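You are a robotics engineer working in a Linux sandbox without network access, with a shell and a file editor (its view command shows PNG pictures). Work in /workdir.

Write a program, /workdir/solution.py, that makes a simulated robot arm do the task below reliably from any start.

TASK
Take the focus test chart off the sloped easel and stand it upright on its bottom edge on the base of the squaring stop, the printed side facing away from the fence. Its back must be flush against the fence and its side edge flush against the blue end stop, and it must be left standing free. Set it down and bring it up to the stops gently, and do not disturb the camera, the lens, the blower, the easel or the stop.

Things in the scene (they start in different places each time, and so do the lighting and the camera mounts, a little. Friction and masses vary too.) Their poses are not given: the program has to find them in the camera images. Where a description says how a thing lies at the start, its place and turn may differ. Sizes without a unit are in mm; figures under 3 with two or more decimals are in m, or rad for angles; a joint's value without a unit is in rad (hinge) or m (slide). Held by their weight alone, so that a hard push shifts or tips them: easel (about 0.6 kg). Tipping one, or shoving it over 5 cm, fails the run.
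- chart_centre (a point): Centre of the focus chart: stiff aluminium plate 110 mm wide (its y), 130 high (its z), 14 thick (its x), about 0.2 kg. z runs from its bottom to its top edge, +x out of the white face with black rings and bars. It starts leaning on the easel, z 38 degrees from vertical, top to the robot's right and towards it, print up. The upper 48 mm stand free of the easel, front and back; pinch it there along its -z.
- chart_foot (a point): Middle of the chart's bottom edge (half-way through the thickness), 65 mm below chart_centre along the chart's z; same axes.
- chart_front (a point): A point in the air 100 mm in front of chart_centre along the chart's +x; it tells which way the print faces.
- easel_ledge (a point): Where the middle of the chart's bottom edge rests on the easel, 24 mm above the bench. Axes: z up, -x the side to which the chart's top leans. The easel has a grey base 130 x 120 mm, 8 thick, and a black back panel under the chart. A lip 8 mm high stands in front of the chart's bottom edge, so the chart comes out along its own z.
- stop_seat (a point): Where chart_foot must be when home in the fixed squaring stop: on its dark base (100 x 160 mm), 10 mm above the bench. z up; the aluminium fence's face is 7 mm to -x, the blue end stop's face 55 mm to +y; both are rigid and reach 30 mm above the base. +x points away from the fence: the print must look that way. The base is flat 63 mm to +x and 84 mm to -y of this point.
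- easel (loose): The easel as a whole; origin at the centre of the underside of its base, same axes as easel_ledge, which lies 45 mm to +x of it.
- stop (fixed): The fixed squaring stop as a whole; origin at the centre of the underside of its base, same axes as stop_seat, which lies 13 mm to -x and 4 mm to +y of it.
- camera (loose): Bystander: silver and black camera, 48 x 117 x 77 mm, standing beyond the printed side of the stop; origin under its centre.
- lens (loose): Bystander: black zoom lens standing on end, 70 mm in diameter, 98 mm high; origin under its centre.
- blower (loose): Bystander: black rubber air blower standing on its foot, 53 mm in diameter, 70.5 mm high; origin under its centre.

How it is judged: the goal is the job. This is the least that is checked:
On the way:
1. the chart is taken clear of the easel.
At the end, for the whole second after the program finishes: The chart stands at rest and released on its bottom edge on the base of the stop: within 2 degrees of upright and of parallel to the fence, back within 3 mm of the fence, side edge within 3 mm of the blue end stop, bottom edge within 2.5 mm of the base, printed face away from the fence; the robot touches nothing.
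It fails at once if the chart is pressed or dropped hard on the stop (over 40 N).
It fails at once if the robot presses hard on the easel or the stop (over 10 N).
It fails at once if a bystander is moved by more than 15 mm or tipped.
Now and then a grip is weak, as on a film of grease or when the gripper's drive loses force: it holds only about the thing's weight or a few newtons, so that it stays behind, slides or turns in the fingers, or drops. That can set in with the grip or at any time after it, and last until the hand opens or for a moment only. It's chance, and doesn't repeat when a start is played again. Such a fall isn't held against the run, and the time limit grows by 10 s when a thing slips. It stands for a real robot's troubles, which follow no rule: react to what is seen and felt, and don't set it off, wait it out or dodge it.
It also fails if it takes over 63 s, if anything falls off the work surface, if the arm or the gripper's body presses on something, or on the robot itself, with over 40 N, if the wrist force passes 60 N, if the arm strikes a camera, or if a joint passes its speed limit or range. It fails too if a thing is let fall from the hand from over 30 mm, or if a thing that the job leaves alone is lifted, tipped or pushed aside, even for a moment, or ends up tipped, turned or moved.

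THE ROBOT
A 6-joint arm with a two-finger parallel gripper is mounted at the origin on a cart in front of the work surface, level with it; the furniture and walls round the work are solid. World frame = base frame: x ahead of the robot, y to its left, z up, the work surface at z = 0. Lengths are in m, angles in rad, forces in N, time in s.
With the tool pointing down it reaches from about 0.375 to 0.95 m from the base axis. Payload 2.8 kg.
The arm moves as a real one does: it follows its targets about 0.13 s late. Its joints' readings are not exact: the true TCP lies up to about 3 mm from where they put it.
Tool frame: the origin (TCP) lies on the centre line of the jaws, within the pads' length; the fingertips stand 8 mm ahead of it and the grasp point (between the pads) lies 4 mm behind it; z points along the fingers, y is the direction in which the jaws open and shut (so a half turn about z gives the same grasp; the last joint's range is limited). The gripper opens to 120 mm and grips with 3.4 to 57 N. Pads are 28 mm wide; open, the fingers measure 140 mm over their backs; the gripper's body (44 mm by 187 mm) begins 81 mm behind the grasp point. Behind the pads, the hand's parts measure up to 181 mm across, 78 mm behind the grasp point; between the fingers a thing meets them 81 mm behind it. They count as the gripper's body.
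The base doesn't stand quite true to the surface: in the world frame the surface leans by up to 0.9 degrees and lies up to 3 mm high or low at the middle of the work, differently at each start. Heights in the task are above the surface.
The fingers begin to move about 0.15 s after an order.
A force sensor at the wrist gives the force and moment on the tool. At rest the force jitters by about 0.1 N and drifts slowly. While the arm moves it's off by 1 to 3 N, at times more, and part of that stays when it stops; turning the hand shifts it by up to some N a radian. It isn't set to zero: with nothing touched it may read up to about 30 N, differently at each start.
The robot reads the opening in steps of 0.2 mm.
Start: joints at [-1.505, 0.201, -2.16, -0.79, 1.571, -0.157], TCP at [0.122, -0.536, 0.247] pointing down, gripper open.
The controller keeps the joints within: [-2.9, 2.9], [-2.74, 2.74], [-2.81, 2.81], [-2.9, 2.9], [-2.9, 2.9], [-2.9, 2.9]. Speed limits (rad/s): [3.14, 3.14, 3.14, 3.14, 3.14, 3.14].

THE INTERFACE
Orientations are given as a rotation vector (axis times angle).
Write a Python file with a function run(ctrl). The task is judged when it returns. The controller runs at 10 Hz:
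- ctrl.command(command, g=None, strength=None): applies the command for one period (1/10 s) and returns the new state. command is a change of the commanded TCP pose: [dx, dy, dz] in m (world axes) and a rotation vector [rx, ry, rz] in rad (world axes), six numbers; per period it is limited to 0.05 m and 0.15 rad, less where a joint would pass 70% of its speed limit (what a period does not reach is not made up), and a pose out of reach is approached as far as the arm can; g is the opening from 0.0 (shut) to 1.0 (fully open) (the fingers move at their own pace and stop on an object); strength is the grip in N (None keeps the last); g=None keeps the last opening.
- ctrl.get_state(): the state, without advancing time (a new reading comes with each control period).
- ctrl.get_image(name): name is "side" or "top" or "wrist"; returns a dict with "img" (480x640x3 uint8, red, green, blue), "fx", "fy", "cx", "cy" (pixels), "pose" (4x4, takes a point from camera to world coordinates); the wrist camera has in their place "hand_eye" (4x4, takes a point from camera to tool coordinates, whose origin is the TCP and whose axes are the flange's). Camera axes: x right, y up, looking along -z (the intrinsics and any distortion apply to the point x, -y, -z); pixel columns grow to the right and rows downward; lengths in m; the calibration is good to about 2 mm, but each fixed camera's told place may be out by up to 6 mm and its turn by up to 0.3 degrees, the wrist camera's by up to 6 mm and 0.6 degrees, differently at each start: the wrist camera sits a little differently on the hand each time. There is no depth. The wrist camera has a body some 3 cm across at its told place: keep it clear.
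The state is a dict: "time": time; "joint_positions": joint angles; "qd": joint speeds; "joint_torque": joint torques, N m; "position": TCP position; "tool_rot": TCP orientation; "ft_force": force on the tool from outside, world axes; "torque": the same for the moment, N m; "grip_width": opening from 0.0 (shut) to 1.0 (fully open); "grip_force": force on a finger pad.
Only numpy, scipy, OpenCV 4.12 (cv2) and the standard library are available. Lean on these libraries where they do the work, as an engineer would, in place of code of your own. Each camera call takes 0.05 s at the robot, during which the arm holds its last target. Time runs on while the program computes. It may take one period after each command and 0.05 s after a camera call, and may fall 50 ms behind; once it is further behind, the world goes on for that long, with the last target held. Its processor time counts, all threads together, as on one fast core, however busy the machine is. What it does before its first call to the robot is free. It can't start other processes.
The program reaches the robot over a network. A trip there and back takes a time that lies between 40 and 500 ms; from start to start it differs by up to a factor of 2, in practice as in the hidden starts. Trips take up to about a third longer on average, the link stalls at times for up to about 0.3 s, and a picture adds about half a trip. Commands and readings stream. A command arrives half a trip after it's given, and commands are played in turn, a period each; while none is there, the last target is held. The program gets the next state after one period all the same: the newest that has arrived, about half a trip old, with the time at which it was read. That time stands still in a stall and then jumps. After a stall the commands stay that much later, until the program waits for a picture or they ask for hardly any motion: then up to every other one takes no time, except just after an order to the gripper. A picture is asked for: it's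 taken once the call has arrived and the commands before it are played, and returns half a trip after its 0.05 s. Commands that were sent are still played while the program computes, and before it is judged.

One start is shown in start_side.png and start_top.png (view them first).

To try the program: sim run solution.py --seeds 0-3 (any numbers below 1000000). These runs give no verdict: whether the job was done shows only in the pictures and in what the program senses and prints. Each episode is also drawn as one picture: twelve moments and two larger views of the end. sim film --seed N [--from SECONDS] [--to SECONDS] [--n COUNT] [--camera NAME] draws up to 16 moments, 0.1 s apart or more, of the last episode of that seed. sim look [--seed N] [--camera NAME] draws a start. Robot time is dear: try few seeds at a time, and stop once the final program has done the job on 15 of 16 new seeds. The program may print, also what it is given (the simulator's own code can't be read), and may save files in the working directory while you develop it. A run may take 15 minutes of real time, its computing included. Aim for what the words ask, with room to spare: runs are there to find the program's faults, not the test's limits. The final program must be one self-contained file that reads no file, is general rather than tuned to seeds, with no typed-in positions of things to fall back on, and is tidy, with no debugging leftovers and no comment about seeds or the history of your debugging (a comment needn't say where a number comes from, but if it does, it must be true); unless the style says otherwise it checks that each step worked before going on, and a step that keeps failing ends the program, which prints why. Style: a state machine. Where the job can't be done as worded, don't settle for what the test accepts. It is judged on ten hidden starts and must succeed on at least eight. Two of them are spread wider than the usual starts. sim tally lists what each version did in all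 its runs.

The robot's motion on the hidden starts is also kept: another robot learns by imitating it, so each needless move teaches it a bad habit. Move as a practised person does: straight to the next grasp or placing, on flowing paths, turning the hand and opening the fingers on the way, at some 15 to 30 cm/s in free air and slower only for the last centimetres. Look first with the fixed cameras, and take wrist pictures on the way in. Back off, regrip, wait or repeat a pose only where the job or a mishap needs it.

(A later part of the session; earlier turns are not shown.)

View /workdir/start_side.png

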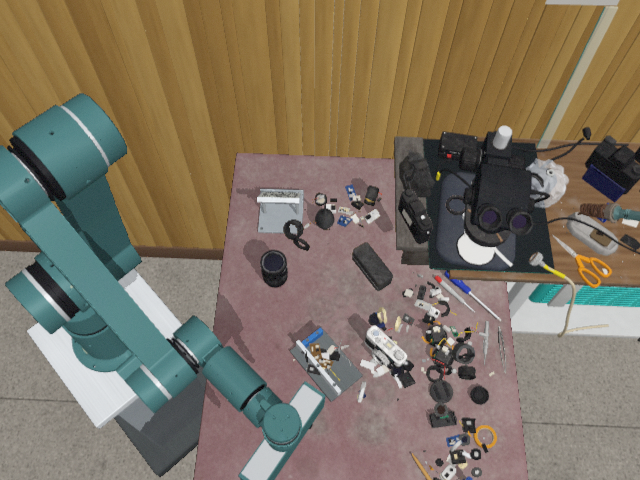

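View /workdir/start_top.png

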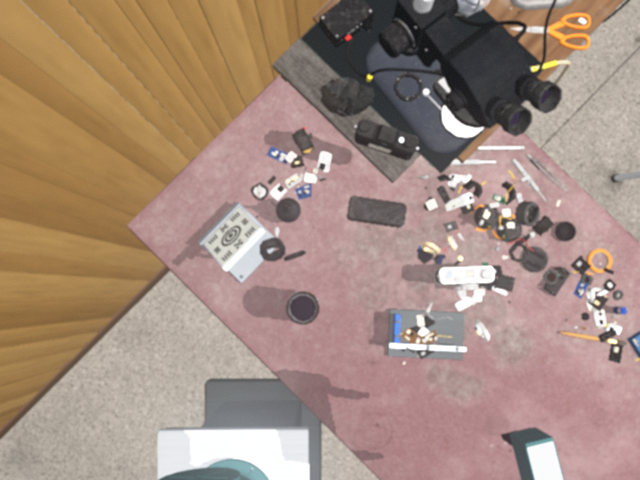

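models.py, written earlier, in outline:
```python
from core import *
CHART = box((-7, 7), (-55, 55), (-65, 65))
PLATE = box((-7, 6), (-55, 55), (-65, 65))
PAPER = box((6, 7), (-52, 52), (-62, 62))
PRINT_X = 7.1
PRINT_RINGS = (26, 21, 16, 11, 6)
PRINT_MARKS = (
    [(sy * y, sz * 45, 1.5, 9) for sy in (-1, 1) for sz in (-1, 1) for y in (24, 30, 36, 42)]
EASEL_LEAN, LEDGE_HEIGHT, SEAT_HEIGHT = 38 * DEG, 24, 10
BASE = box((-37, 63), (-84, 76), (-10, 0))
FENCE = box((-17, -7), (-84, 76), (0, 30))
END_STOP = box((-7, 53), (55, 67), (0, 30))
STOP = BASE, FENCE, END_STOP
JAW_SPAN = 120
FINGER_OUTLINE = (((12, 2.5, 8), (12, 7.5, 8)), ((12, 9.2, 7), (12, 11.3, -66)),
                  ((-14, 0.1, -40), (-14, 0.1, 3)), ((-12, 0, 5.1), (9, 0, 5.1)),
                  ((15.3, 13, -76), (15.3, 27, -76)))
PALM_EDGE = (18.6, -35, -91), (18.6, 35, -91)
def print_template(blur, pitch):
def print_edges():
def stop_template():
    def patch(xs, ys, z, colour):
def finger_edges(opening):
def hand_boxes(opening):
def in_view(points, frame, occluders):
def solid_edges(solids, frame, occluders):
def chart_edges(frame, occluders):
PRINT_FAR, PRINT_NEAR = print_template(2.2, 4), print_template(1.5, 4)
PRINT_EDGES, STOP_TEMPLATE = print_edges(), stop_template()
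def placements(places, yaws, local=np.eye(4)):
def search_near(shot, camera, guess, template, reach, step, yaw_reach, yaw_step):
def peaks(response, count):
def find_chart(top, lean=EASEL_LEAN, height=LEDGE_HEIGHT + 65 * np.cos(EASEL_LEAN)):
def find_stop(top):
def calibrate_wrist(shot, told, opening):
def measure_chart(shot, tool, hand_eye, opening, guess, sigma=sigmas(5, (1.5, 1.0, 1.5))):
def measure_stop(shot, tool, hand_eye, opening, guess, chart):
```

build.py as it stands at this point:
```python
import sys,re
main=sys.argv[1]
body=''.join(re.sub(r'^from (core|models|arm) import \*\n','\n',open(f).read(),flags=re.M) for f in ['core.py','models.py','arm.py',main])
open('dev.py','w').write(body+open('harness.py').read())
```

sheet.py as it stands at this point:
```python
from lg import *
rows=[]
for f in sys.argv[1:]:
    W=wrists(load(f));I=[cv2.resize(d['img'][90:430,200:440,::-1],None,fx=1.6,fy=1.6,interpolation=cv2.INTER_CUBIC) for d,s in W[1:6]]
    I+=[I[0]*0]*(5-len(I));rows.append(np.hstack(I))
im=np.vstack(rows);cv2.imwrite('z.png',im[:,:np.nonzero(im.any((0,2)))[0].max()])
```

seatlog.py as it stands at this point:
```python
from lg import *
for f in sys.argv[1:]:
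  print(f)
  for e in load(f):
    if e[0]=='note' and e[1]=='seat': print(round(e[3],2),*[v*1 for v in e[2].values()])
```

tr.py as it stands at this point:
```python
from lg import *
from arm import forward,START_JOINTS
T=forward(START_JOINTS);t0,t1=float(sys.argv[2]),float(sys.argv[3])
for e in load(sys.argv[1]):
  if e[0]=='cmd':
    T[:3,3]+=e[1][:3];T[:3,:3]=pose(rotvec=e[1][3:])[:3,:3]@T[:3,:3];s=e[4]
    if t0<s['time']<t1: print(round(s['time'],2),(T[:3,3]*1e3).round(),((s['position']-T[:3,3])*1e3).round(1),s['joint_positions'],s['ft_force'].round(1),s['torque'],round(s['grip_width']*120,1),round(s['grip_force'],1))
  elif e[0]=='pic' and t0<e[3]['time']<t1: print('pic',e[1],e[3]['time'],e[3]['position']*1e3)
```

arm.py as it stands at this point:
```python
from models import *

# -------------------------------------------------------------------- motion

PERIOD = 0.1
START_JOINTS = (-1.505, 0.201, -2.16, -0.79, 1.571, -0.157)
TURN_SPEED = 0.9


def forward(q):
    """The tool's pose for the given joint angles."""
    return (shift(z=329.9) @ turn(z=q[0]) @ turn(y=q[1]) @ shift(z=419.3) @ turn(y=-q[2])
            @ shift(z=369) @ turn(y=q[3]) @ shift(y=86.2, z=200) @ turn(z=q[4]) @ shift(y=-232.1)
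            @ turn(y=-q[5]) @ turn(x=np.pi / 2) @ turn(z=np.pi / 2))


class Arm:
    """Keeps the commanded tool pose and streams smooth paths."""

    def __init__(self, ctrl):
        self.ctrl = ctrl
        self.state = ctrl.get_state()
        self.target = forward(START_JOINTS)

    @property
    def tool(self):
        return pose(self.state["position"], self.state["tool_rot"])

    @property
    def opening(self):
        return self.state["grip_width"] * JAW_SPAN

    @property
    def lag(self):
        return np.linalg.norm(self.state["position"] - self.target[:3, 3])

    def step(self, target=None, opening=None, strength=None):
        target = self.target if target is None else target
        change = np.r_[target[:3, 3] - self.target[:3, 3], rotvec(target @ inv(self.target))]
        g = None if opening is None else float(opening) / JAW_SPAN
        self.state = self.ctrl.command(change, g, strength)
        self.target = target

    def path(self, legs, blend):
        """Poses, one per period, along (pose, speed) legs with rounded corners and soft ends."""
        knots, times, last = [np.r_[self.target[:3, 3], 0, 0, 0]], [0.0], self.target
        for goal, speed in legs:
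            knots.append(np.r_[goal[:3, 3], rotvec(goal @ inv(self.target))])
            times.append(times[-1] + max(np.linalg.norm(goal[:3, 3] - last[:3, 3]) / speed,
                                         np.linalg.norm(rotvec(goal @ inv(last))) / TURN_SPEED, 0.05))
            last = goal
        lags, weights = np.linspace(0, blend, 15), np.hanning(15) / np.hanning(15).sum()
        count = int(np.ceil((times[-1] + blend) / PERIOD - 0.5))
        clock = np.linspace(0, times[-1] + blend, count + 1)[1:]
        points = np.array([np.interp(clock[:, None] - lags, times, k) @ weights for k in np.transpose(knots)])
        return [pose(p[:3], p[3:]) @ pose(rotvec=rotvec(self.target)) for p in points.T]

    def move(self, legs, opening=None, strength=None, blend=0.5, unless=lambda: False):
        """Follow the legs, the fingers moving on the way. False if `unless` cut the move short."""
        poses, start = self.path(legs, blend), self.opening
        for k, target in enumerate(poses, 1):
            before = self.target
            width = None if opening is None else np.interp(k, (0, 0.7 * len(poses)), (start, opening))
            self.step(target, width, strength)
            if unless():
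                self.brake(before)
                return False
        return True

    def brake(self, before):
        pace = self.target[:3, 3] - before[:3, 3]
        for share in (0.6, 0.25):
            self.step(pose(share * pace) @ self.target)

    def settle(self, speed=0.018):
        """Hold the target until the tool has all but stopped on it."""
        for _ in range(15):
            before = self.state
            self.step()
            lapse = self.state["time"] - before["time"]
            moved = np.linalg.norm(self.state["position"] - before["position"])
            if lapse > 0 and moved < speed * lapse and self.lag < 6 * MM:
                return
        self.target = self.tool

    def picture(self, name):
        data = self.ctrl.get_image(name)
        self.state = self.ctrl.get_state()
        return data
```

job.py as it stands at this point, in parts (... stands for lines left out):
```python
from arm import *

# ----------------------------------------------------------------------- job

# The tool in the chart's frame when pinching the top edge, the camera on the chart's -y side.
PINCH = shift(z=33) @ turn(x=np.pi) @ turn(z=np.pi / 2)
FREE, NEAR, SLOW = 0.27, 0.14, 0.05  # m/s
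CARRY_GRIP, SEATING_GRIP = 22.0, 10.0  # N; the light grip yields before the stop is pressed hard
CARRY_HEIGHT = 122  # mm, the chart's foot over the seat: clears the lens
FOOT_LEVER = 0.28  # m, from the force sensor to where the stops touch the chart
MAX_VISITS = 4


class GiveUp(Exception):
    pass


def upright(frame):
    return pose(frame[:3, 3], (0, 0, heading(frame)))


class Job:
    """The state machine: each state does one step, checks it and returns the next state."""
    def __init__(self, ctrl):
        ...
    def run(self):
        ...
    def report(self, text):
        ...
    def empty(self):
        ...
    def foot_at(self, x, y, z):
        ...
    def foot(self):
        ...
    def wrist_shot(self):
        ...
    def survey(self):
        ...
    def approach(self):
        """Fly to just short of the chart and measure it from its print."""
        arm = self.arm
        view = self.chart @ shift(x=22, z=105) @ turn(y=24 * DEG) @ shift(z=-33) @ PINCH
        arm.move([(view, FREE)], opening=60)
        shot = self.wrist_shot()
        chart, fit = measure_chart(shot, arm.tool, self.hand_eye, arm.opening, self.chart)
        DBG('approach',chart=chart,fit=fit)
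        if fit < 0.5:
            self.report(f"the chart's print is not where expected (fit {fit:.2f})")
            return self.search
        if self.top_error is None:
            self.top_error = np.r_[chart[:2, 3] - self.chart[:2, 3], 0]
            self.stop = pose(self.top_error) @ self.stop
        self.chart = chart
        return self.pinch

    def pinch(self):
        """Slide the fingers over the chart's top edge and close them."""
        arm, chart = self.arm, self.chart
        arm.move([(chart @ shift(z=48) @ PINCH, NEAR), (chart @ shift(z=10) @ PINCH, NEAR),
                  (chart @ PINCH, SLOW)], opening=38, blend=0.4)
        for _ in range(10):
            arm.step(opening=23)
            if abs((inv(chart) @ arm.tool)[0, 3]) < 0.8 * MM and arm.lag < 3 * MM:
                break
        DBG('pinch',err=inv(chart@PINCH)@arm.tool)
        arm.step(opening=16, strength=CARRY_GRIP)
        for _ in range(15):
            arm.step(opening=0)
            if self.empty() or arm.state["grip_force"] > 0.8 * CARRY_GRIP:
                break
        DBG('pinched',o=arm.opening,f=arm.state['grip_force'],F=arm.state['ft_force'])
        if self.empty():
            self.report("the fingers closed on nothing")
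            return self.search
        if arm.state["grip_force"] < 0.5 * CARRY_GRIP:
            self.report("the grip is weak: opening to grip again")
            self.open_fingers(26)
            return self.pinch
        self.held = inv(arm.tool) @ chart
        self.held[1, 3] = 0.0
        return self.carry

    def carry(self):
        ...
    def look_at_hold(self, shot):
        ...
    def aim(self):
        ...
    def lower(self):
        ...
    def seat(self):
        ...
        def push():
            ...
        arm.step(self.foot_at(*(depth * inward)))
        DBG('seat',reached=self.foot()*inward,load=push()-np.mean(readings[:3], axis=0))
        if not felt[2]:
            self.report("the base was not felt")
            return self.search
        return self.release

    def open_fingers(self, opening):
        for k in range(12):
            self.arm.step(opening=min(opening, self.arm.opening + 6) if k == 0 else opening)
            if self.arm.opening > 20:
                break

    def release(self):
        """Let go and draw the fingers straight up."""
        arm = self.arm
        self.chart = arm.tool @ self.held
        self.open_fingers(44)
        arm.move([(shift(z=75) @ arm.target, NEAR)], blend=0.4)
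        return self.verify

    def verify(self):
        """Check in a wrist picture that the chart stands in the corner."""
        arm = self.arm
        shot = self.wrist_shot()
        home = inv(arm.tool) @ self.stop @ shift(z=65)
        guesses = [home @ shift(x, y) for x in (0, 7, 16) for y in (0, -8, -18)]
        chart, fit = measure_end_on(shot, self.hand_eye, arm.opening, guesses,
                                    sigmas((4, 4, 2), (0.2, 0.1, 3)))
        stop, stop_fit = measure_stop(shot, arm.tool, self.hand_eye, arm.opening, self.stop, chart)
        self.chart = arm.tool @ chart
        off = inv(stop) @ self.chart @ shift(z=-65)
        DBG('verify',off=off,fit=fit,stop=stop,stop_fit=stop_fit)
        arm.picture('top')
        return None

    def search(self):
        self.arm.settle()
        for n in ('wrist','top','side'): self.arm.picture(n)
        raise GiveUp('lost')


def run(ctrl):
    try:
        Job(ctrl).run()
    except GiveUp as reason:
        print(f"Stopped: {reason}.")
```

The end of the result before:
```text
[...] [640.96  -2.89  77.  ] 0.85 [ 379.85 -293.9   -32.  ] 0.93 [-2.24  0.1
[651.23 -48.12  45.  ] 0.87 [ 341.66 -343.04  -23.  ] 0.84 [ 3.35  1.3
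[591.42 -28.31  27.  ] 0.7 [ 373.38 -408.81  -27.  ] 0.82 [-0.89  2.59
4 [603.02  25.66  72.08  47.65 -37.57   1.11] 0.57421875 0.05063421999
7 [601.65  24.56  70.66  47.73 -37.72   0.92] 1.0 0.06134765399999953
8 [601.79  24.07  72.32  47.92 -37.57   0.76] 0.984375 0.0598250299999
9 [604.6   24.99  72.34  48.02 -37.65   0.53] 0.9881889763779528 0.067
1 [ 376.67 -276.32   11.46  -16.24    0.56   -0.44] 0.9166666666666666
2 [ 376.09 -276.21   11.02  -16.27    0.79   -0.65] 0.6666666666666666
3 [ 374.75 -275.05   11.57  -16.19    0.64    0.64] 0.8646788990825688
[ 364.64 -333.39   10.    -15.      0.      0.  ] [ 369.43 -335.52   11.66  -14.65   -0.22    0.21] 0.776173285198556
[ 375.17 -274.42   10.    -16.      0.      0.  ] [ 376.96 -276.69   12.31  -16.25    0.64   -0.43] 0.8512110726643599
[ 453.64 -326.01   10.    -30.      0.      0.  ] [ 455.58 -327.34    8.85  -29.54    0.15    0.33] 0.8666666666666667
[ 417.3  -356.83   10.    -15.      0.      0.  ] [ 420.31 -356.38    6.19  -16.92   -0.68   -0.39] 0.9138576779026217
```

```bash
cd /workdir; cat > arm.py <<'E'
from models import *

# -------------------------------------------------------------------- motion

PERIOD = 0.1
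START_JOINTS = (-1.505, 0.201, -2.16, -0.79, 1.571, -0.157)
JOINT_RANGE = np.array([2.9, 2.74, 2.81, 2.9, 2.9, 2.9])
SHOULDER, UPPER_ARM, FOREARM, OFFSET, WRIST, HAND = 329.9, 419.3, 369.0, 86.2, 200.0, 232.1  # mm
TURN_SPEED, JOINT_SPEED = 0.9, 1.4  # rad/s


def wrist_frame(q):
    """The frame of the fourth joint."""
    return (shift(z=SHOULDER) @ turn(z=q[0]) @ turn(y=q[1]) @ shift(z=UPPER_ARM) @ turn(y=-q[2])
            @ shift(y=OFFSET, z=FOREARM) @ turn(y=q[3]))


def forward(q):
    """The tool's pose for the given joint angles."""
    return (wrist_frame(q) @ shift(z=WRIST) @ turn(z=q[4]) @ shift(y=-HAND)
            @ turn(y=-q[5]) @ turn(x=np.pi / 2) @ turn(z=np.pi / 2))


def joints(tool):
    """The joint angles for a tool pose, in the posture the arm starts in."""
    x, y, z = (tool @ shift(z=-HAND))[:3, 3] / MM
    q1 = np.arctan2(y, x) - np.arcsin(min(1, OFFSET / np.hypot(x, y)))
    ax, ay, az = -turn(z=-q1)[:3, :3] @ tool[:3, 2]
    q5, pitch = np.arccos(ay), np.pi / 2 - np.arctan2(-ax, az)
    out = x * np.cos(q1) + y * np.sin(q1) - WRIST * np.sin(pitch)
    up = z - SHOULDER - WRIST * np.cos(pitch)
    bend = np.arccos(np.clip((out**2 + up**2 - UPPER_ARM**2 - FOREARM**2) / (2 * UPPER_ARM * FOREARM), -1, 1))
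    q2 = np.arctan2(out, up) - np.arctan2(FOREARM * np.sin(bend), UPPER_ARM + FOREARM * np.cos(bend))
    q = np.array([q1, q2, -bend, pitch - q2 - bend, q5, 0])
    rest = inv(forward(q)) @ tool
    q[5] = np.arctan2(rest[1, 0], rest[0, 0])
    return q


def between(a, b, part):
    """The pose this part of the way from a to b."""
    T = pose(rotvec=part * rotvec(b @ inv(a))) @ a
    T[:3, 3] = a[:3, 3] + part * (b[:3, 3] - a[:3, 3])
    return T


def smooth_path(start, legs, blend):
    """Poses, one per period, along (pose, speed) legs, with rounded corners and soft ends."""
    poses, times, q = [start], [0.0], joints(start)
    for goal, speed in legs:
        first = poses[-1]
        least = max(np.linalg.norm(goal[:3, 3] - first[:3, 3]) / speed,
                    np.linalg.norm(rotvec(goal @ inv(first))) / TURN_SPEED, 0.05)
        for part in np.linspace(0.2, 1, 5):
            poses.append(between(first, goal, part))
            before, q = q, joints(poses[-1])
            times.append(times[-1] + max(least / 5, np.abs(q - before).max() / JOINT_SPEED))
    quats = Rotation.from_matrix([T[:3, :3] for T in poses]).as_quat()
    quats[1:] *= np.cumprod(np.sign((quats[1:] * quats[:-1]).sum(1)))[:, None]
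    knots = np.c_[[T[:3, 3] for T in poses], quats]
    lags, weights = np.linspace(0, blend, 15), np.hanning(15) / np.hanning(15).sum()
    clock = np.linspace(0, times[-1] + blend, round((times[-1] + blend) / PERIOD) + 1)[1:]
    points = np.array([np.interp(clock[:, None] - lags, times, k) @ weights for k in knots.T]).T
    return [pose(p, r) for p, r in zip(points[:, :3], Rotation.from_quat(points[:, 3:]).as_rotvec())]


class Arm:
    """Keeps the commanded tool pose and streams paths."""

    def __init__(self, ctrl):
        self.ctrl = ctrl
        self.state = ctrl.get_state()
        self.target = forward(START_JOINTS)

    @property
    def tool(self):
        return pose(self.state["position"], self.state["tool_rot"])

    @property
    def opening(self):
        return self.state["grip_width"] * JAW_SPAN

    @property
    def lag(self):
        return np.linalg.norm(self.state["position"] - self.target[:3, 3])

    def step(self, target=None, opening=None, strength=None):
        target = self.target if target is None else target
        change = np.r_[target[:3, 3] - self.target[:3, 3], rotvec(target @ inv(self.target))]
        g = None if opening is None else min(1.0, float(opening) / JAW_SPAN)
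        self.state = self.ctrl.command(change, g, strength)
        self.target = target

    def move(self, legs, opening=None, strength=None, blend=0.5, unless=lambda: False):
        """Follow the legs, the fingers moving on the way. False if `unless` cut the move short."""
        poses, start = smooth_path(self.target, legs, blend), self.opening
        for k, target in enumerate(poses, 1):
            pace = target[:3, 3] - self.target[:3, 3]
            width = None if opening is None else np.interp(k, (0, 0.7 * len(poses)), (start, opening))
            self.step(target, width, strength)
            if unless():
                for part in (0.5, 0.2):
                    self.step(pose(part * pace) @ self.target)
                return False
        return True

    def settle(self, speed=0.018):
        """Hold the target until the tool has all but stopped on it.

        If it never gets there, the controller has cut a command short, so the target is taken anew.
        """
        for _ in range(15):
            before = self.state
            self.step()
            lapse = self.state["time"] - before["time"]
            moved = np.linalg.norm(self.state["position"] - before["position"])
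            if lapse > 0 and moved < speed * lapse and self.lag < 3.5 * MM:
                return
        self.target = self.tool

    def picture(self, name):
        data = self.ctrl.get_image(name)
        self.state = self.ctrl.get_state()
        return data
E
python3 - <<'E'
s=open('job.py').read()
def rep(a,b,new):
    global s
    i=s.index(a);j=s.index(b,i);s=s[:i]+new+s[j:]
rep("def upright(","class Job",'''def in_plane(held):
    """The nearest hold that flat pads allow: the chart may only slide and turn in its own plane."""
    offset = PINCH @ held
    return inv(PINCH) @ pose(offset[:3, 3] * (0, 1, 1), rotvec(offset) * (1, 0, 0))


def viewpoint(chart, ahead, tilt):
    """A tool pose just off the chart's top edge from which the wrist camera sees the print."""
    return chart @ shift(x=ahead, z=105) @ turn(y=tilt * DEG) @ shift(z=-33) @ PINCH


def carry_legs(chart, held, goal):
    """Out along the chart's own z, up to the goal's height, and across to the goal."""
    first, out = (chart @ shift(x=z / 30, z=z) @ inv(held) for z in (12, 42))
    high = between(out, goal, 0.5)
    high[:3, 3] = out[0, 3], out[1, 3], max(out[2, 3], goal[2, 3] - 5 * MM)
    return [(first, SLOW), (out, NEAR), (high, FREE), (goal, FREE)]


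''')
s=s.replace("view = self.chart @ shift(x=22, z=105) @ turn(y=24 * DEG) @ shift(z=-33) @ PINCH\n        arm.move([(view, FREE)]","arm.move([(viewpoint(self.chart, 22, 24), FREE)]")
rep("        self.held = inv(arm.tool) @ chart","    def open_fingers",'''        self.held = in_plane(inv(arm.tool) @ chart)
        x, y, z = self.foot()
        return self.shift_over if -3 < x < 56 and -60 < y < 5 and z < 8 else self.carry

    def carry(self):
        """Take the chart over the stop, turning it upright, to where the camera sees past it."""
        legs = carry_legs(self.chart, self.held, self.foot_at(56, 40, CARRY_HEIGHT))
        return self.aim if self.arm.move(legs, unless=self.empty) else self.dropped

    def check_hold(self, shot):
        """Whether the chart can be made out in the fingers; if it has slipped, its new pose is taken."""
        held, (along, top, bottom) = measure_hold(shot, self.hand_eye, self.held,
                                                  sigmas((0.3, 1, 1), (0.4, 0.15, 0.15)), (4, 2))
        DBG('hold',change=inv(self.held)@held,fit=(along,top,bottom))
        best = along + top + bottom
        if best > 2.4:
            return True
        slipped = None
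        for slide, angle in itertools.product((3, 18), (0, 6, -6, 13, -13, 21, -21, 30, -30)):
            guess = self.held @ shift(z=48) @ turn(x=angle * DEG) @ shift(z=-48 - slide)
            held, shares = measure_hold(shot, self.hand_eye, guess,
                                        sigmas((0.3, 1.5, 8), (3, 0.15, 0.15)), (9, 4, 2))
            if shares.sum() > best + (0.5 if slipped is None else 0):
                slipped, best = held, shares.sum()
            if best > 2.7:
                break
        if slipped is not None:
            DBG('slipped',change=inv(self.held)@slipped,best=best)
            self.report("the chart has moved in the fingers")
            self.held = in_plane(slipped)
        return best > 1.3

    def aim(self):
        """Measure the stop and the chart in the fingers in one wrist picture."""
        arm = self.arm
        shot = self.wrist_shot()
        if self.empty():
            return self.dropped
        hold_seen = self.check_hold(shot)
        stop, fit = measure_stop(shot, arm.tool, self.hand_eye, arm.opening, self.stop, arm.tool @ self.held)
        DBG('aim',guess=self.stop,stop=stop,fit=fit)
        if fit < 0.45 or not hold_seen:
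            self.report("the stop or the held chart can't be made out: looking from another place")
            arm.move([(self.stop @ shift(10, -12) @ inv(self.stop) @ arm.target, NEAR)])
            return self.aim
        self.stop = stop
        return self.lower

    def lower(self):
        """Bring the chart down inside the corner, a little short of fence, end stop and base."""
        legs = [(self.foot_at(28, 2, CARRY_HEIGHT - 14), FREE), (self.foot_at(12, -10, 55), FREE),
                (self.foot_at(5, -5, 18), NEAR), (self.foot_at(*SHORT_OF_HOME), SLOW)]
        arrived = self.arm.move(legs, strength=SEATING_GRIP, blend=0.4, unless=self.empty)
        return self.seat if arrived else self.dropped

    def shift_over(self):
        """Lift a chart that already stands on the base just clear of it, and bring it near the corner."""
        x, y, _ = self.foot()
        legs = [(self.foot_at(x + 1, y - 1, 5), SLOW), (self.foot_at(*SHORT_OF_HOME), SLOW)]
        arrived = self.arm.move(legs, strength=SEATING_GRIP, blend=0.3, unless=self.empty)
        return self.seat if arrived else self.dropped

    def load(self):
        """Push of the fence, the end stop and the base on the chart (N, with the sensor's offsets).

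        The sideways pushes are read from the moments, which are much less noisy than the forces.
        """
        force, moment = (self.arm.state[key] @ self.stop[:3, :3] for key in ("ft_force", "torque"))
        return np.array([-moment[1] / FOOT_LEVER, -moment[0] / FOOT_LEVER, force[2]])

    def seat(self):
        """Feel for the fence and the end stop, just above the base."""
        inward = np.array([-1, 1])
        depth, height = SHORT_OF_HOME[:2] * inward, SHORT_OF_HOME[2]
        felt, eased, loads = np.zeros(2, bool), False, []
        while not self.empty():
            loads.append(self.load())
            fence, end, base = loads[-1] - np.mean(loads[:3], axis=0)
            foot = self.foot()
            if base > BASE_TOUCH and not eased:
                height, eased = foot[2] + 2.5, True
            # Rubbing along one stop, or on the base, must not pass for touching the other.
            rub = 0.7 + 0.5 * max(base - 1, 0)
            touching = np.array([fence > rub + 0.4 * max(end, 0), end > rub + 0.5 * max(fence, 0)])
            depth = np.where(touching & ~felt, foot[:2] * inward + (0.3, 0.1), depth)
            felt |= touching
            DBG('seat',depth=depth,h=height,foot=foot,load=(fence,end,base),felt=felt)
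            going = ~felt & (depth < 5)
            if not going.any():
                self.aimed_at = np.r_[depth * inward, height]
                self.flush = felt.all() and not eased
                return self.set_down
            depth = depth + 0.6 * going
            if not eased:
                height = max(height - 0.5, 1.5)
            self.arm.step(self.foot_at(*(depth * inward), height))
        return self.dropped

    def set_down(self):
        """Lower the chart until the base bears it."""
        x, y, z = self.aimed_at
        loads = []
        while not self.empty():
            loads.append(self.load()[2])
            DBG('seat',z=z,foot=self.foot(),load=loads[-1] - np.median(loads[:3]))
            if loads[-1] - np.median(loads[:3]) > BASE_TOUCH:
                DBG('down',foot=self.foot())
                self.arm.step(self.foot_at(x, y, self.foot()[2] + 0.2))
                return self.release
            if z < -12:
                # So far down the chart must be on the base, with a weak grip sliding over it.
                self.report("the base was not felt")
                self.flush = False
                return self.release
            z -= 0.6
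            self.arm.step(self.foot_at(x, y, z))
        return self.dropped

''')
rep("    def release(","def run(ctrl",'''    def release(self):
        """Let go, draw the fingers off the top edge and lean towards the printed side."""
        arm = self.arm
        self.chart = self.stop @ shift(z=65)
        self.open_fingers(60)
        arm.move([(shift(z=48) @ arm.target, NEAR), (viewpoint(self.chart, 40, 16), NEAR)], blend=0.4)
        return self.verify

    def verify(self):
        """Check in a wrist picture that the chart stands in the corner."""
        arm = self.arm
        shot = self.wrist_shot()
        chart, fit = measure_chart(shot, arm.tool, self.hand_eye, arm.opening, self.chart,
                                   sigmas((5, 5, 3), (0.5, 0.4, 2)))
        if fit < 0.4:
            self.report("the chart is not standing at the stop")
            return self.search
        stop, stop_fit = measure_stop(shot, arm.tool, self.hand_eye, arm.opening, self.stop, chart)
        DBG('verify',off0=inv(self.stop)@chart@shift(z=-65),off=inv(stop)@chart@shift(z=-65),fit=fit,stop_fit=stop_fit,flush=self.flush)
        arm.picture('top')
        return None

    def dropped(self):
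        self.report("the chart has slipped out of the fingers")
        return self.search

    def search(self):
        self.arm.settle()
        for n in ('wrist','top','side'): self.arm.picture(n)
        raise GiveUp('lost')


''')
s=s.replace("MAX_VISITS = 4","BASE_TOUCH = 2.2  # N\nSHORT_OF_HOME = np.array([3.0, -3.0, 4.0])  # mm, where feeling for the stops begins\nMAX_VISITS = 4").replace("22.0, 10.0","22.0, 11.0")
open('job.py','w').write(s)
E
cat > t6.py <<'E'
from job import *
np.set_printoptions(precision=2,suppress=True,linewidth=200)
for q in (START_JOINTS,[-.5,.9,-2.6,-2.1,2.2,.3],[-.5,.3,-1.6,.6,1.2,-2.3]): print(joints(forward(q))-q)
for cx,cy,yaw in ((489,-95,13),(497,20,51),(460,-100,10),(450,-120,0),(640,0,85),(460,60,80),(470,-120,80),(680,-50,20)):
    c=pose([cx*MM,cy*MM,.075])@turn(z=yaw*DEG)@turn(y=-EASEL_LEAN);st=pose([.37,-.35,.01],[0,0,-22*DEG]);h=inv(PINCH)
    v=viewpoint(c,22,24)
    P=smooth_path(forward(START_JOINTS),[(v,FREE)],.5)+smooth_path(v,[(c@shift(z=48)@PINCH,NEAR),(c@PINCH,SLOW)],.4)+smooth_path(c@PINCH,carry_legs(c,h,st@shift(56,40,187)@PINCH),.5)
    Q=np.array([joints(T) for T in P]);J=np.array([wrist_frame(q)[:3,3] for q in Q]);k=np.hypot(J[:,0],J[:,1]).argmin()
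    n0=len(P)-len(smooth_path(c@PINCH,carry_legs(c,h,st@shift(56,40,187)@PINCH),.5))
    F=np.array([apply(inv(c)@T@h,np.array([[-7,y,-65] for y in (-55,55)])*MM) for T in P[n0:]]).reshape(-1,3)*1e3
    cl=np.hypot(np.maximum(F[:,0]+7,0),np.maximum(F[:,2]-17,0))[F[:,2]>-20].min()
    print(len(P),'qmin',Q.min(0)[2:],'qmax',Q.max(0)[[1,4,5]],'v',np.abs(np.diff(Q,axis=0)).max().round(2),'j4 r,z',np.hypot(*J[k,:2]).round(3),J[k,2].round(2),J[:,2].min().round(2),'panel',cl.round(1))
E
python3 t6.py
```

```text
[ 0. -0.  0.  0.  0.  0.]
[ 0.  0.  0. -0.  0.  0.]
[ 0. -0. -0. -0.  0.  0.]
72 qmin [-2.75 -2.7   1.57 -0.16] qmax [1.19 2.08 1.15] v 0.15 j4 r,z 0.166 0.24 0.19 panel 2.7
75 qmin [-2.68 -2.05  1.57 -0.16] qmax [0.86 2.23 1.14] v 0.11 j4 r,z 0.2 0.43 0.25 panel 0.0
74 qmin [-2.83 -2.9   1.57 -0.16] qmax [1.29 2.08 1.14] v 0.15 j4 r,z 0.14 0.23 0.19 panel 2.8
75 qmin [-2.85 -3.08  1.57 -0.16] qmax [1.36 2.   1.19] v 0.15 j4 r,z 0.132 0.22 0.18 panel 3.3
82 qmin [-2.36 -1.    1.57 -0.42] qmax [0.69 2.2  1.14] v 0.11 j4 r,z 0.287 0.46 0.33 panel 0.0
80 qmin [-2.62 -1.31  1.57 -0.38] qmax [0.54 2.21 1.14] v 0.11 j4 r,z 0.197 0.44 0.32 panel 0.0
72 qmin [-2.42 -0.94  1.57 -0.71] qmax [0.48 2.12 1.14] v 0.11 j4 r,z 0.273 0.45 0.36 panel 0.0
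78 qmin [-2.43 -2.1   1.57 -0.16] qmax [1.02 2.   1.31] v 0.14 j4 r,z 0.274 0.44 0.18 panel 2.2
```

```bash
cd /workdir; python3 - <<'E'
s=open('job.py').read()
i=s.index('def carry_legs');j=s.index('class Job')
s=s[:i]+'''def pinch_legs(chart):
    """Onto the chart's top edge, the hand turning in line with it on the way."""
    above = chart @ shift(z=80) @ turn(y=9 * DEG) @ shift(z=-33) @ PINCH
    return [(above, NEAR), (chart @ shift(z=14) @ PINCH, NEAR), (chart @ PINCH, SLOW)]


def carry_legs(chart, held, goal):
    """Out along the chart's own z, up while tipping it towards upright, and across to the goal."""
    lean = np.arcsin(np.clip(chart[2, 0], -1, 1))

    def drawn(out, tipped):
        return chart @ shift(x=out / 25, z=out - 65) @ turn(y=tipped * lean) @ shift(z=65) @ inv(held)

    out, high = drawn(40, 0.16), drawn(40, 0.6)
    high[:3, 3] = out[0, 3], out[1, 3], max(out[2, 3], goal[2, 3] - 5 * MM)
    return [(drawn(14, 0), SLOW), (out, NEAR), (high, FREE), (goal, FREE)]


'''+s[j:]
i=s.index("        arm.move([(chart @ shift(z=48)");j=s.index("        for _ in range(10):")
s=s[:i]+"        arm.move(pinch_legs(chart), opening=38, blend=0.4)\n"+s[j:]
open('job.py','w').write(s)
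E
sed -i 's/\[(c@shift(z=48)@PINCH,NEAR),(c@PINCH,SLOW)\]/pinch_legs(c)/' t6.py; python3 t6.py; python3 build.py job.py; sim run dev.py --seeds 0-3
```

```text
[ 0. -0.  0.  0.  0.  0.]
[ 0.  0.  0. -0.  0.  0.]
[ 0. -0. -0. -0.  0.  0.]
66 qmin [-2.73 -2.69  1.57 -0.16] qmax [1.19 2.06 1.14] v 0.14 j4 r,z 0.18 0.24 0.19 panel 4.2
69 qmin [-2.64 -2.05  1.57 -0.16] qmax [0.86 2.22 1.14] v 0.14 j4 r,z 0.2 0.43 0.25 panel 5.7
67 qmin [-2.81 -2.86  1.57 -0.16] qmax [1.29 2.06 1.14] v 0.14 j4 r,z 0.154 0.24 0.19 panel 3.9
67 qmin [-2.82 -3.    1.57 -0.16] qmax [1.36 1.97 1.14] v 0.15 j4 r,z 0.145 0.23 0.18 panel 4.1
77 qmin [-2.36 -0.9   1.57 -0.38] qmax [0.69 2.2  1.14] v 0.08 j4 r,z 0.287 0.46 0.33 panel 7.7
74 qmin [-2.62 -1.31  1.57 -0.33] qmax [0.54 2.21 1.14] v 0.1 j4 r,z 0.197 0.44 0.32 panel 7.7
69 qmin [-2.42 -0.92  1.57 -0.68] qmax [0.48 2.12 1.14] v 0.08 j4 r,z 0.273 0.45 0.36 panel 7.7
72 qmin [-2.43 -2.1   1.57 -0.16] qmax [1.02 1.99 1.14] v 0.14 j4 r,z 0.274 0.44 0.18 panel 5.2
seed 0: ran (15.27 s, 0.33 s of it while the program computed)
  peaks (forces smoothed over 0.04 s; joint_speed as a share of its limit): {'wrist_N': 8.44, 'joint_speed': 0.44}
  printed:
    LOG /workdir/d/r_20832224756.pkl
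      0.4 survey chart=[550.61  62.8   75.22  67.   -38.    -0.  ] stop=[ 369.03 -338.16   10.    -15.      0.      0.  ] fits=[0.93 0.87 0.88] he=[  76.78   -7.9  -152.73   90.2     0.41  164.47]
      3.9 approach chart=[545.19  64.55  77.71  65.9  -38.52   0.81] fit=0.95
      5.2 pinch err=[-0.13  0.7  -0.86  0.06  0.04 -0.05]
      5.6 pinched o=13.91 f=21.98 F=[ 1.9   4.84 -6.93]
      8.9 hold change=[-0.03  0.35 -0.17  0.16 -0.11 -0.02] fit=[0.92 0.9  1.  ]
      8.9 aim guess=[ 363.62 -336.41   10.    -15.      0.      0.  ] stop=[ 369.14 -335.31   10.9   -14.72   -0.22   -0.03] fit=0.83
     11.7 down foot=[-0.25  0.88 -0.67]
     13.8 verify off0=[-0.11  0.24 -1.48 -0.24  0.29  0.48] off=[-4.15  0.06 -1.19 -0.66  0.17  0.29] fit=0.92 stop_fit=0.48 flush=1
seed 1: ran (8.88 s, 0.25 s of it while the program computed)
  peaks (forces smoothed over 0.04 s; joint_speed as a share of its limit): {'wrist_N': 2.65, 'joint_speed': 0.42}
  printed:
    LOG /workdir/d/r_20832202997.pkl
      0.5 survey chart=[598.47  27.56  75.22  48.   -38.     0.  ] stop=[ 370.82 -271.4    10.    -16.      0.      0.  ] fits=[0.96 0.86 0.94] he=[  75.74   -1.14 -153.61   90.22    0.05  164.54]
      3.9 approach chart=[602.83  24.49  71.97  47.75 -37.74   0.84] fit=0.92
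      5.2 pinch err=[ 0.73  0.37 -1.06  0.02  0.11 -0.03]
      5.6 pinched o=13.91 f=21.99 F=[ 0.38 -4.85 -1.29]
      6.8 s  the chart has slipped out of the fingers
    Stopped: lost.
seed 2: ran (14.7 s, 0.25 s of it while the program computed)
  peaks (forces smoothed over 0.04 s; joint_speed as a share of its limit): {'wrist_N': 11.24, 'joint_speed': 0.45}
  printed:
    LOG /workdir/d/r_20832194979.pkl
      0.5 survey chart=[489.51 -94.53  75.22  13.   -38.     0.  ] stop=[ 456.24 -327.82   10.    -30.      0.      0.  ] fits=[0.94 0.85 0.94] he=[  78.05   -5.43 -155.1    89.84   -0.39  164.44]
      3.3 approach chart=[486.91 -92.69  73.56  11.84 -38.45   1.09] fit=0.95
      4.9 pinch err=[ 0.82 -0.02 -0.75 -0.02  0.15 -0.01]
      5.3 pinched o=13.91 f=21.98 F=[-0.95 -1.7  -5.77]
      8.4 hold change=[ 0.12  0.68 -1.    0.04 -0.33  0.04] fit=[1. 1. 1.]
      8.4 aim guess=[ 453.64 -325.98   10.    -30.      0.      0.  ] stop=[ 454.85 -326.84    3.95  -29.48    0.42    0.18] fit=0.94
     10.9 down foot=[ 0.07 -1.39  2.09]
     13.2 verify off0=[-0.07 -0.29  1.15 -0.2  -0.44  0.24] off=[-1.61  0.18 -2.44  0.02 -0.01  0.37] fit=0.92 stop_fit=0.81 flush=1
seed 3: ran (15.47 s, 0.49 s of it while the program computed)
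  peaks (forces smoothed over 0.04 s; joint_speed as a share of its limit): {'wrist_N': 8.07, 'joint_speed': 0.45}
  printed:
    LOG /workdir/d/r_20832168597.pkl
      0.4 survey chart=[497.52  20.15  75.22  51.   -38.    -0.  ] stop=[ 416.94 -366.18   10.    -15.      0.      0.  ] fits=[0.93 0.88 0.88] he=[  72.94   -5.84 -152.05   90.06    0.17  164.6 ]
      3.6 approach chart=[497.86  29.52  71.2   49.99 -38.87  -0.16] fit=0.92
      5.0 pinch err=[ 0.5   0.22 -0.65 -0.02  0.08 -0.04]
      5.4 pinched o=13.91 f=21.98 F=[ 1.88 -0.35  0.66]
      8.6 hold change=[ 0.03  0.79 -0.63  0.11 -0.18  0.21] fit=[1.  1.  0.3]
      8.8 aim guess=[ 417.28 -356.81   10.    -15.      0.      0.  ] stop=[ 419.92 -355.91    4.62  -16.9    -0.53   -0.24] fit=0.9
     11.6 down foot=[-0.95  0.41 -0.56]
     14.0 verify off0=[-0.53  0.21 -1.49 -0.28 -0.34  0.69] off=[-6.76 -0.08 -1.15 -0.16 -0.16  0.79] fit=0.91 stop_fit=0.49 flush=1
seed 0 drawn, picture: /workdir/pics/film_23_0.png
seed 1 drawn, picture: /workdir/pics/film_23_1.png
seed 2 drawn, picture: /workdir/pics/film_23_2.png
seed 3 drawn, picture: /workdir/pics/film_23_3.png
4 run
```

```bash
cd /workdir; python3 sheet.py 20832224756 20832202997 20832194979 20832168597; python3 seatlog.py 20832224756 20832194979 20832168597; python3 tr.py 20832202997 5.4 7.5 | cut -d']' -f1,2,4-
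```

View /workdir/z.png

```text
20832224756
10.18 [-3. -3.] 4.0 [ 2.93 -5.16  5.87] [0. 0. 0.] [0 0]
10.28 [-2.4 -2.4] 3.5 [ 2.57 -4.92  4.71] [0.01 0.03 0.07] [0 0]
10.38 [-1.8 -1.8] 3.0 [ 2.42 -4.79  4.49] [0.06 0.04 0.25] [0 0]
10.47 [-1.2 -1.2] 2.5 [ 1.54 -4.08  3.84] [ 0.   -0.1   0.12] [0 0]
10.57 [-0.6 -0.6] 2.0 [ 0.71 -3.45  3.21] [ 0.04 -0.11  0.17] [0 0]
10.68 [0. 0.] 1.5 [ 0.12 -2.68  2.61] [ 0.07 -0.06  0.38] [0 0]
10.78 [0.6 0.6] 1.5 [-0.04 -1.57  2.17] [0.48 0.02 0.22] [0 0]
10.88 [0.38 1.2 ] 1.5 [-0.08 -0.56  1.97] [0.98 0.24 0.17] [1 0]
10.97 [0.38 1.8 ] 1.5 [-0.17 -0.12  2.04] [ 2.53  1.54 -0.59] [1 0]
11.07 [0.38 0.03] 1.5 [-0.18 -0.07  2.17] [ 2.44  2.57 -0.22] [1 1]
11.07 1.5 [-0.18 -0.07  2.17] 0.0
11.18 0.9 [-0.16 -0.04  2.27] 0.5534782716553597
11.28 0.30000000000000004 [-0.21  0.3   2.12] 0.04108081381436968
11.38 -0.29999999999999993 [-0.31  0.66  1.37] 0.4345580439160912
11.47 -0.8999999999999999 [-0.45  1.23  0.34] 0.3718875691932535
11.57 -1.5 [-0.48  1.23 -0.36] 0.8953621065314437
11.68 -2.1 [-0.25  0.88 -0.67] 5.451659708423946
20832194979
9.84 [-3. -3.] 4.0 [ 2.98 -5.95  5.67] [0. 0. 0.] [0 0]
9.94 [-2.4 -2.4] 3.5 [ 2.9  -4.91  4.64] [ 0.01  0.03 -0.03] [0 0]
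10.04 [-1.8 -1.8] 3.0 [ 2.97 -4.03  4.44] [0.07 0.   0.35] [0 0]
10.14 [-1.2 -1.2] 2.5 [ 2.21 -2.99  3.78] [-0.01  0.02 -0.27] [0 0]
10.24 [-0.6 -0.6] 2.0 [ 1.49 -2.13  3.15] [0.03 0.04 0.12] [0 0]
10.34 [0. 0.] 1.5 [ 0.87 -1.43  2.59] [-0.  -0.   0.2] [0 0]
10.44 [ 0.6  -1.18] 1.5 [ 0.34 -1.28  2.17] [0.16 0.81 0.24] [0 1]
10.54 [ 1.2  -1.18] 1.5 [ 0.19 -1.29  2.2 ] [0.79 1.7  0.63] [0 1]
10.64 [ 0.29 -1.18] 1.5 [ 0.01 -1.29  2.22] [1.82 2.03 0.99] [1 1]
10.64 1.5 [ 0.01 -1.29  2.22] 0.0
10.74 0.9 [-0.2  -1.27  2.23] 0.10180161433282109
10.84 0.30000000000000004 [-0.22 -1.23  2.24] 0.3437299985945508
10.94 -0.29999999999999993 [ 0.07 -1.39  2.09] 6.89587691939427
20832168597
10.22 [-3. -3.] 4.0 [ 2.73 -5.19  5.83] [0. 0. 0.] [0 0]
10.32 [-2.4 -2.4] 3.5 [ 2.46 -4.99  4.7 ] [-0.   -0.01 -0.12] [0 0]
10.43 [-1.8 -1.8] 3.0 [ 2.38 -4.94  4.5 ] [0.05 0.02 0.08] [0 0]
10.53 [-1.2 -1.2] 2.5 [ 1.56 -4.41  3.88] [ 0.   -0.04  0.05] [0 0]
10.62 [-0.6 -0.6] 2.0 [ 0.86 -3.55  3.23] [ 0.    0.01 -0.54] [0 0]
10.72 [0. 0.] 1.5 [ 0.39 -2.34  2.62] [ 0.04 -0.02 -0.55] [0 0]
10.82 [0.6 0.6] 1.5 [-0.06 -1.29  2.08] [ 0.05 -0.01  0.22] [0 0]
10.93 [1.2 1.2] 1.5 [-0.26 -0.37  1.81] [ 0.87  0.61 -0.2 ] [0 0]
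11.03 [ 0.66 -0.25] 1.5 [-0.36 -0.35  1.97] [1.67 1.59 0.01] [1 1]
11.03 1.5 [-0.36 -0.35  1.97] 0.0
11.12 0.9 [-0.57 -0.3   2.09] 0.3564752250547707
11.22 0.30000000000000004 [-0.61 -0.25  2.1 ] 0.4321851383237043
11.32 -0.29999999999999993 [-0.62 -0.19  1.89] 0.6794336470481841
11.43 -0.8999999999999999 [-1.08  0.63  0.55] 0.7369234111248137
11.53 -1.5 [-1.33  0.75 -0.35] 1.8938515557875106
11.62 -2.1 [-0.95  0.41 -0.56] 5.378441182831573
5.44 [590.   9.  98.] [-0.  -0.4  0.5] [ 0.9 -4.6 -1.6] [-0.38  0.35 -0.03] 26.6 0.0
5.54 [590.   9.  98.] [-0.1 -0.2  0.4] [ 1.  -4.4 -1.5] [-0.39  0.36 -0.04] 17.6 0.0
5.64 [590.   9.  98.] [-0.  -0.1  0.4] [ 0.4 -4.8 -1.3] [-0.43  0.33  0.  ] 13.9 22.0
5.74 [590.   9.  98.] [ 0.  -0.1  0.4] [-0.1 -5.  -0.8] [-0.42  0.33  0.01] 13.9 22.0
5.84 [589.   9.  99.] [ 0.3  0.3 -0.3] [ 0.4 -5.3 -0.8] [-0.44  0.32  0.02] 13.9 13.3
5.94 [588.   8. 101.] [ 1.3  1.4 -2.2] [ 0.1 -5.  -0.7] [-0.46  0.3   0.01] 13.9 12.7
6.04 [587.   6. 104.] [ 2.8  3.2 -5.8] [ 0.3 -5.1 -0.8] [-0.45  0.3   0.02] 13.9 12.7
6.14 [585.   4. 110.] [  4.1   5.1 -10.1] [ 0.3 -5.1 -4.2] [-0.77  0.63 -0.07] 13.9 12.7
6.24 [583.   1. 119.] [  3.6   6.5 -15. ] [-0.1 -5.  -4.3] [-0.8   0.7  -0.05] 13.9 12.7
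6.34 [581.  -1. 133.] [  3.2   6.  -21.2] [-0.5 -4.7 -4.8] [-0.68  0.63 -0.03] 13.9 12.7
6.44 [580.  -2. 150.] [  2.7   2.2 -28.4] [ 1.2 -4.8 -3.6] [-0.44  0.33  0.01] 13.9 12.7
6.54 [580.  -2. 170.] [  1.6  -0.3 -34.3] [ 0.7 -4.3 -4. ] [-0.49  0.4  -0.03] 13.7 12.7
6.64 [580.  -2. 191.] [ -1.9   0.3 -38.7] [-0.2 -4.7 -2.7] [-0.31  0.35 -0.  ] 2.2 0.0
6.74 [580.  -3. 201.] [ -2.4   0.2 -29.4] [ 0.8 -5.8 -1.9] [-0.31  0.26 -0.04] 0.4 0.0
6.84 [580.  -3. 206.] [ -0.5   0.8 -12.6] [ 1.3 -3.7 -1.6] [-0.19  0.14 -0.06] 0.4 0.0
6.94 [580.  -3. 206.] [-2.   0.7 -4.2] [ 0.8 -3.9 -1.5] [-0.22  0.21 -0.02] 0.4 0.0
7.04 [580.  -3. 206.] [-2.4  0.1 -1.6] [ 1.1 -4.4 -2. ] [-0.22  0.2  -0.05] 0.4 0.0
7.14 [580.  -3. 206.] [-2.  -0.1 -1.5] [ 0.9 -4.6 -2.2] [-0.23  0.21 -0.04] 0.4 0.0
pic wrist 7.2833 [578.64  -2.51 204.54]
pic top 7.4167 [579.05  -2.37 204.79]
```

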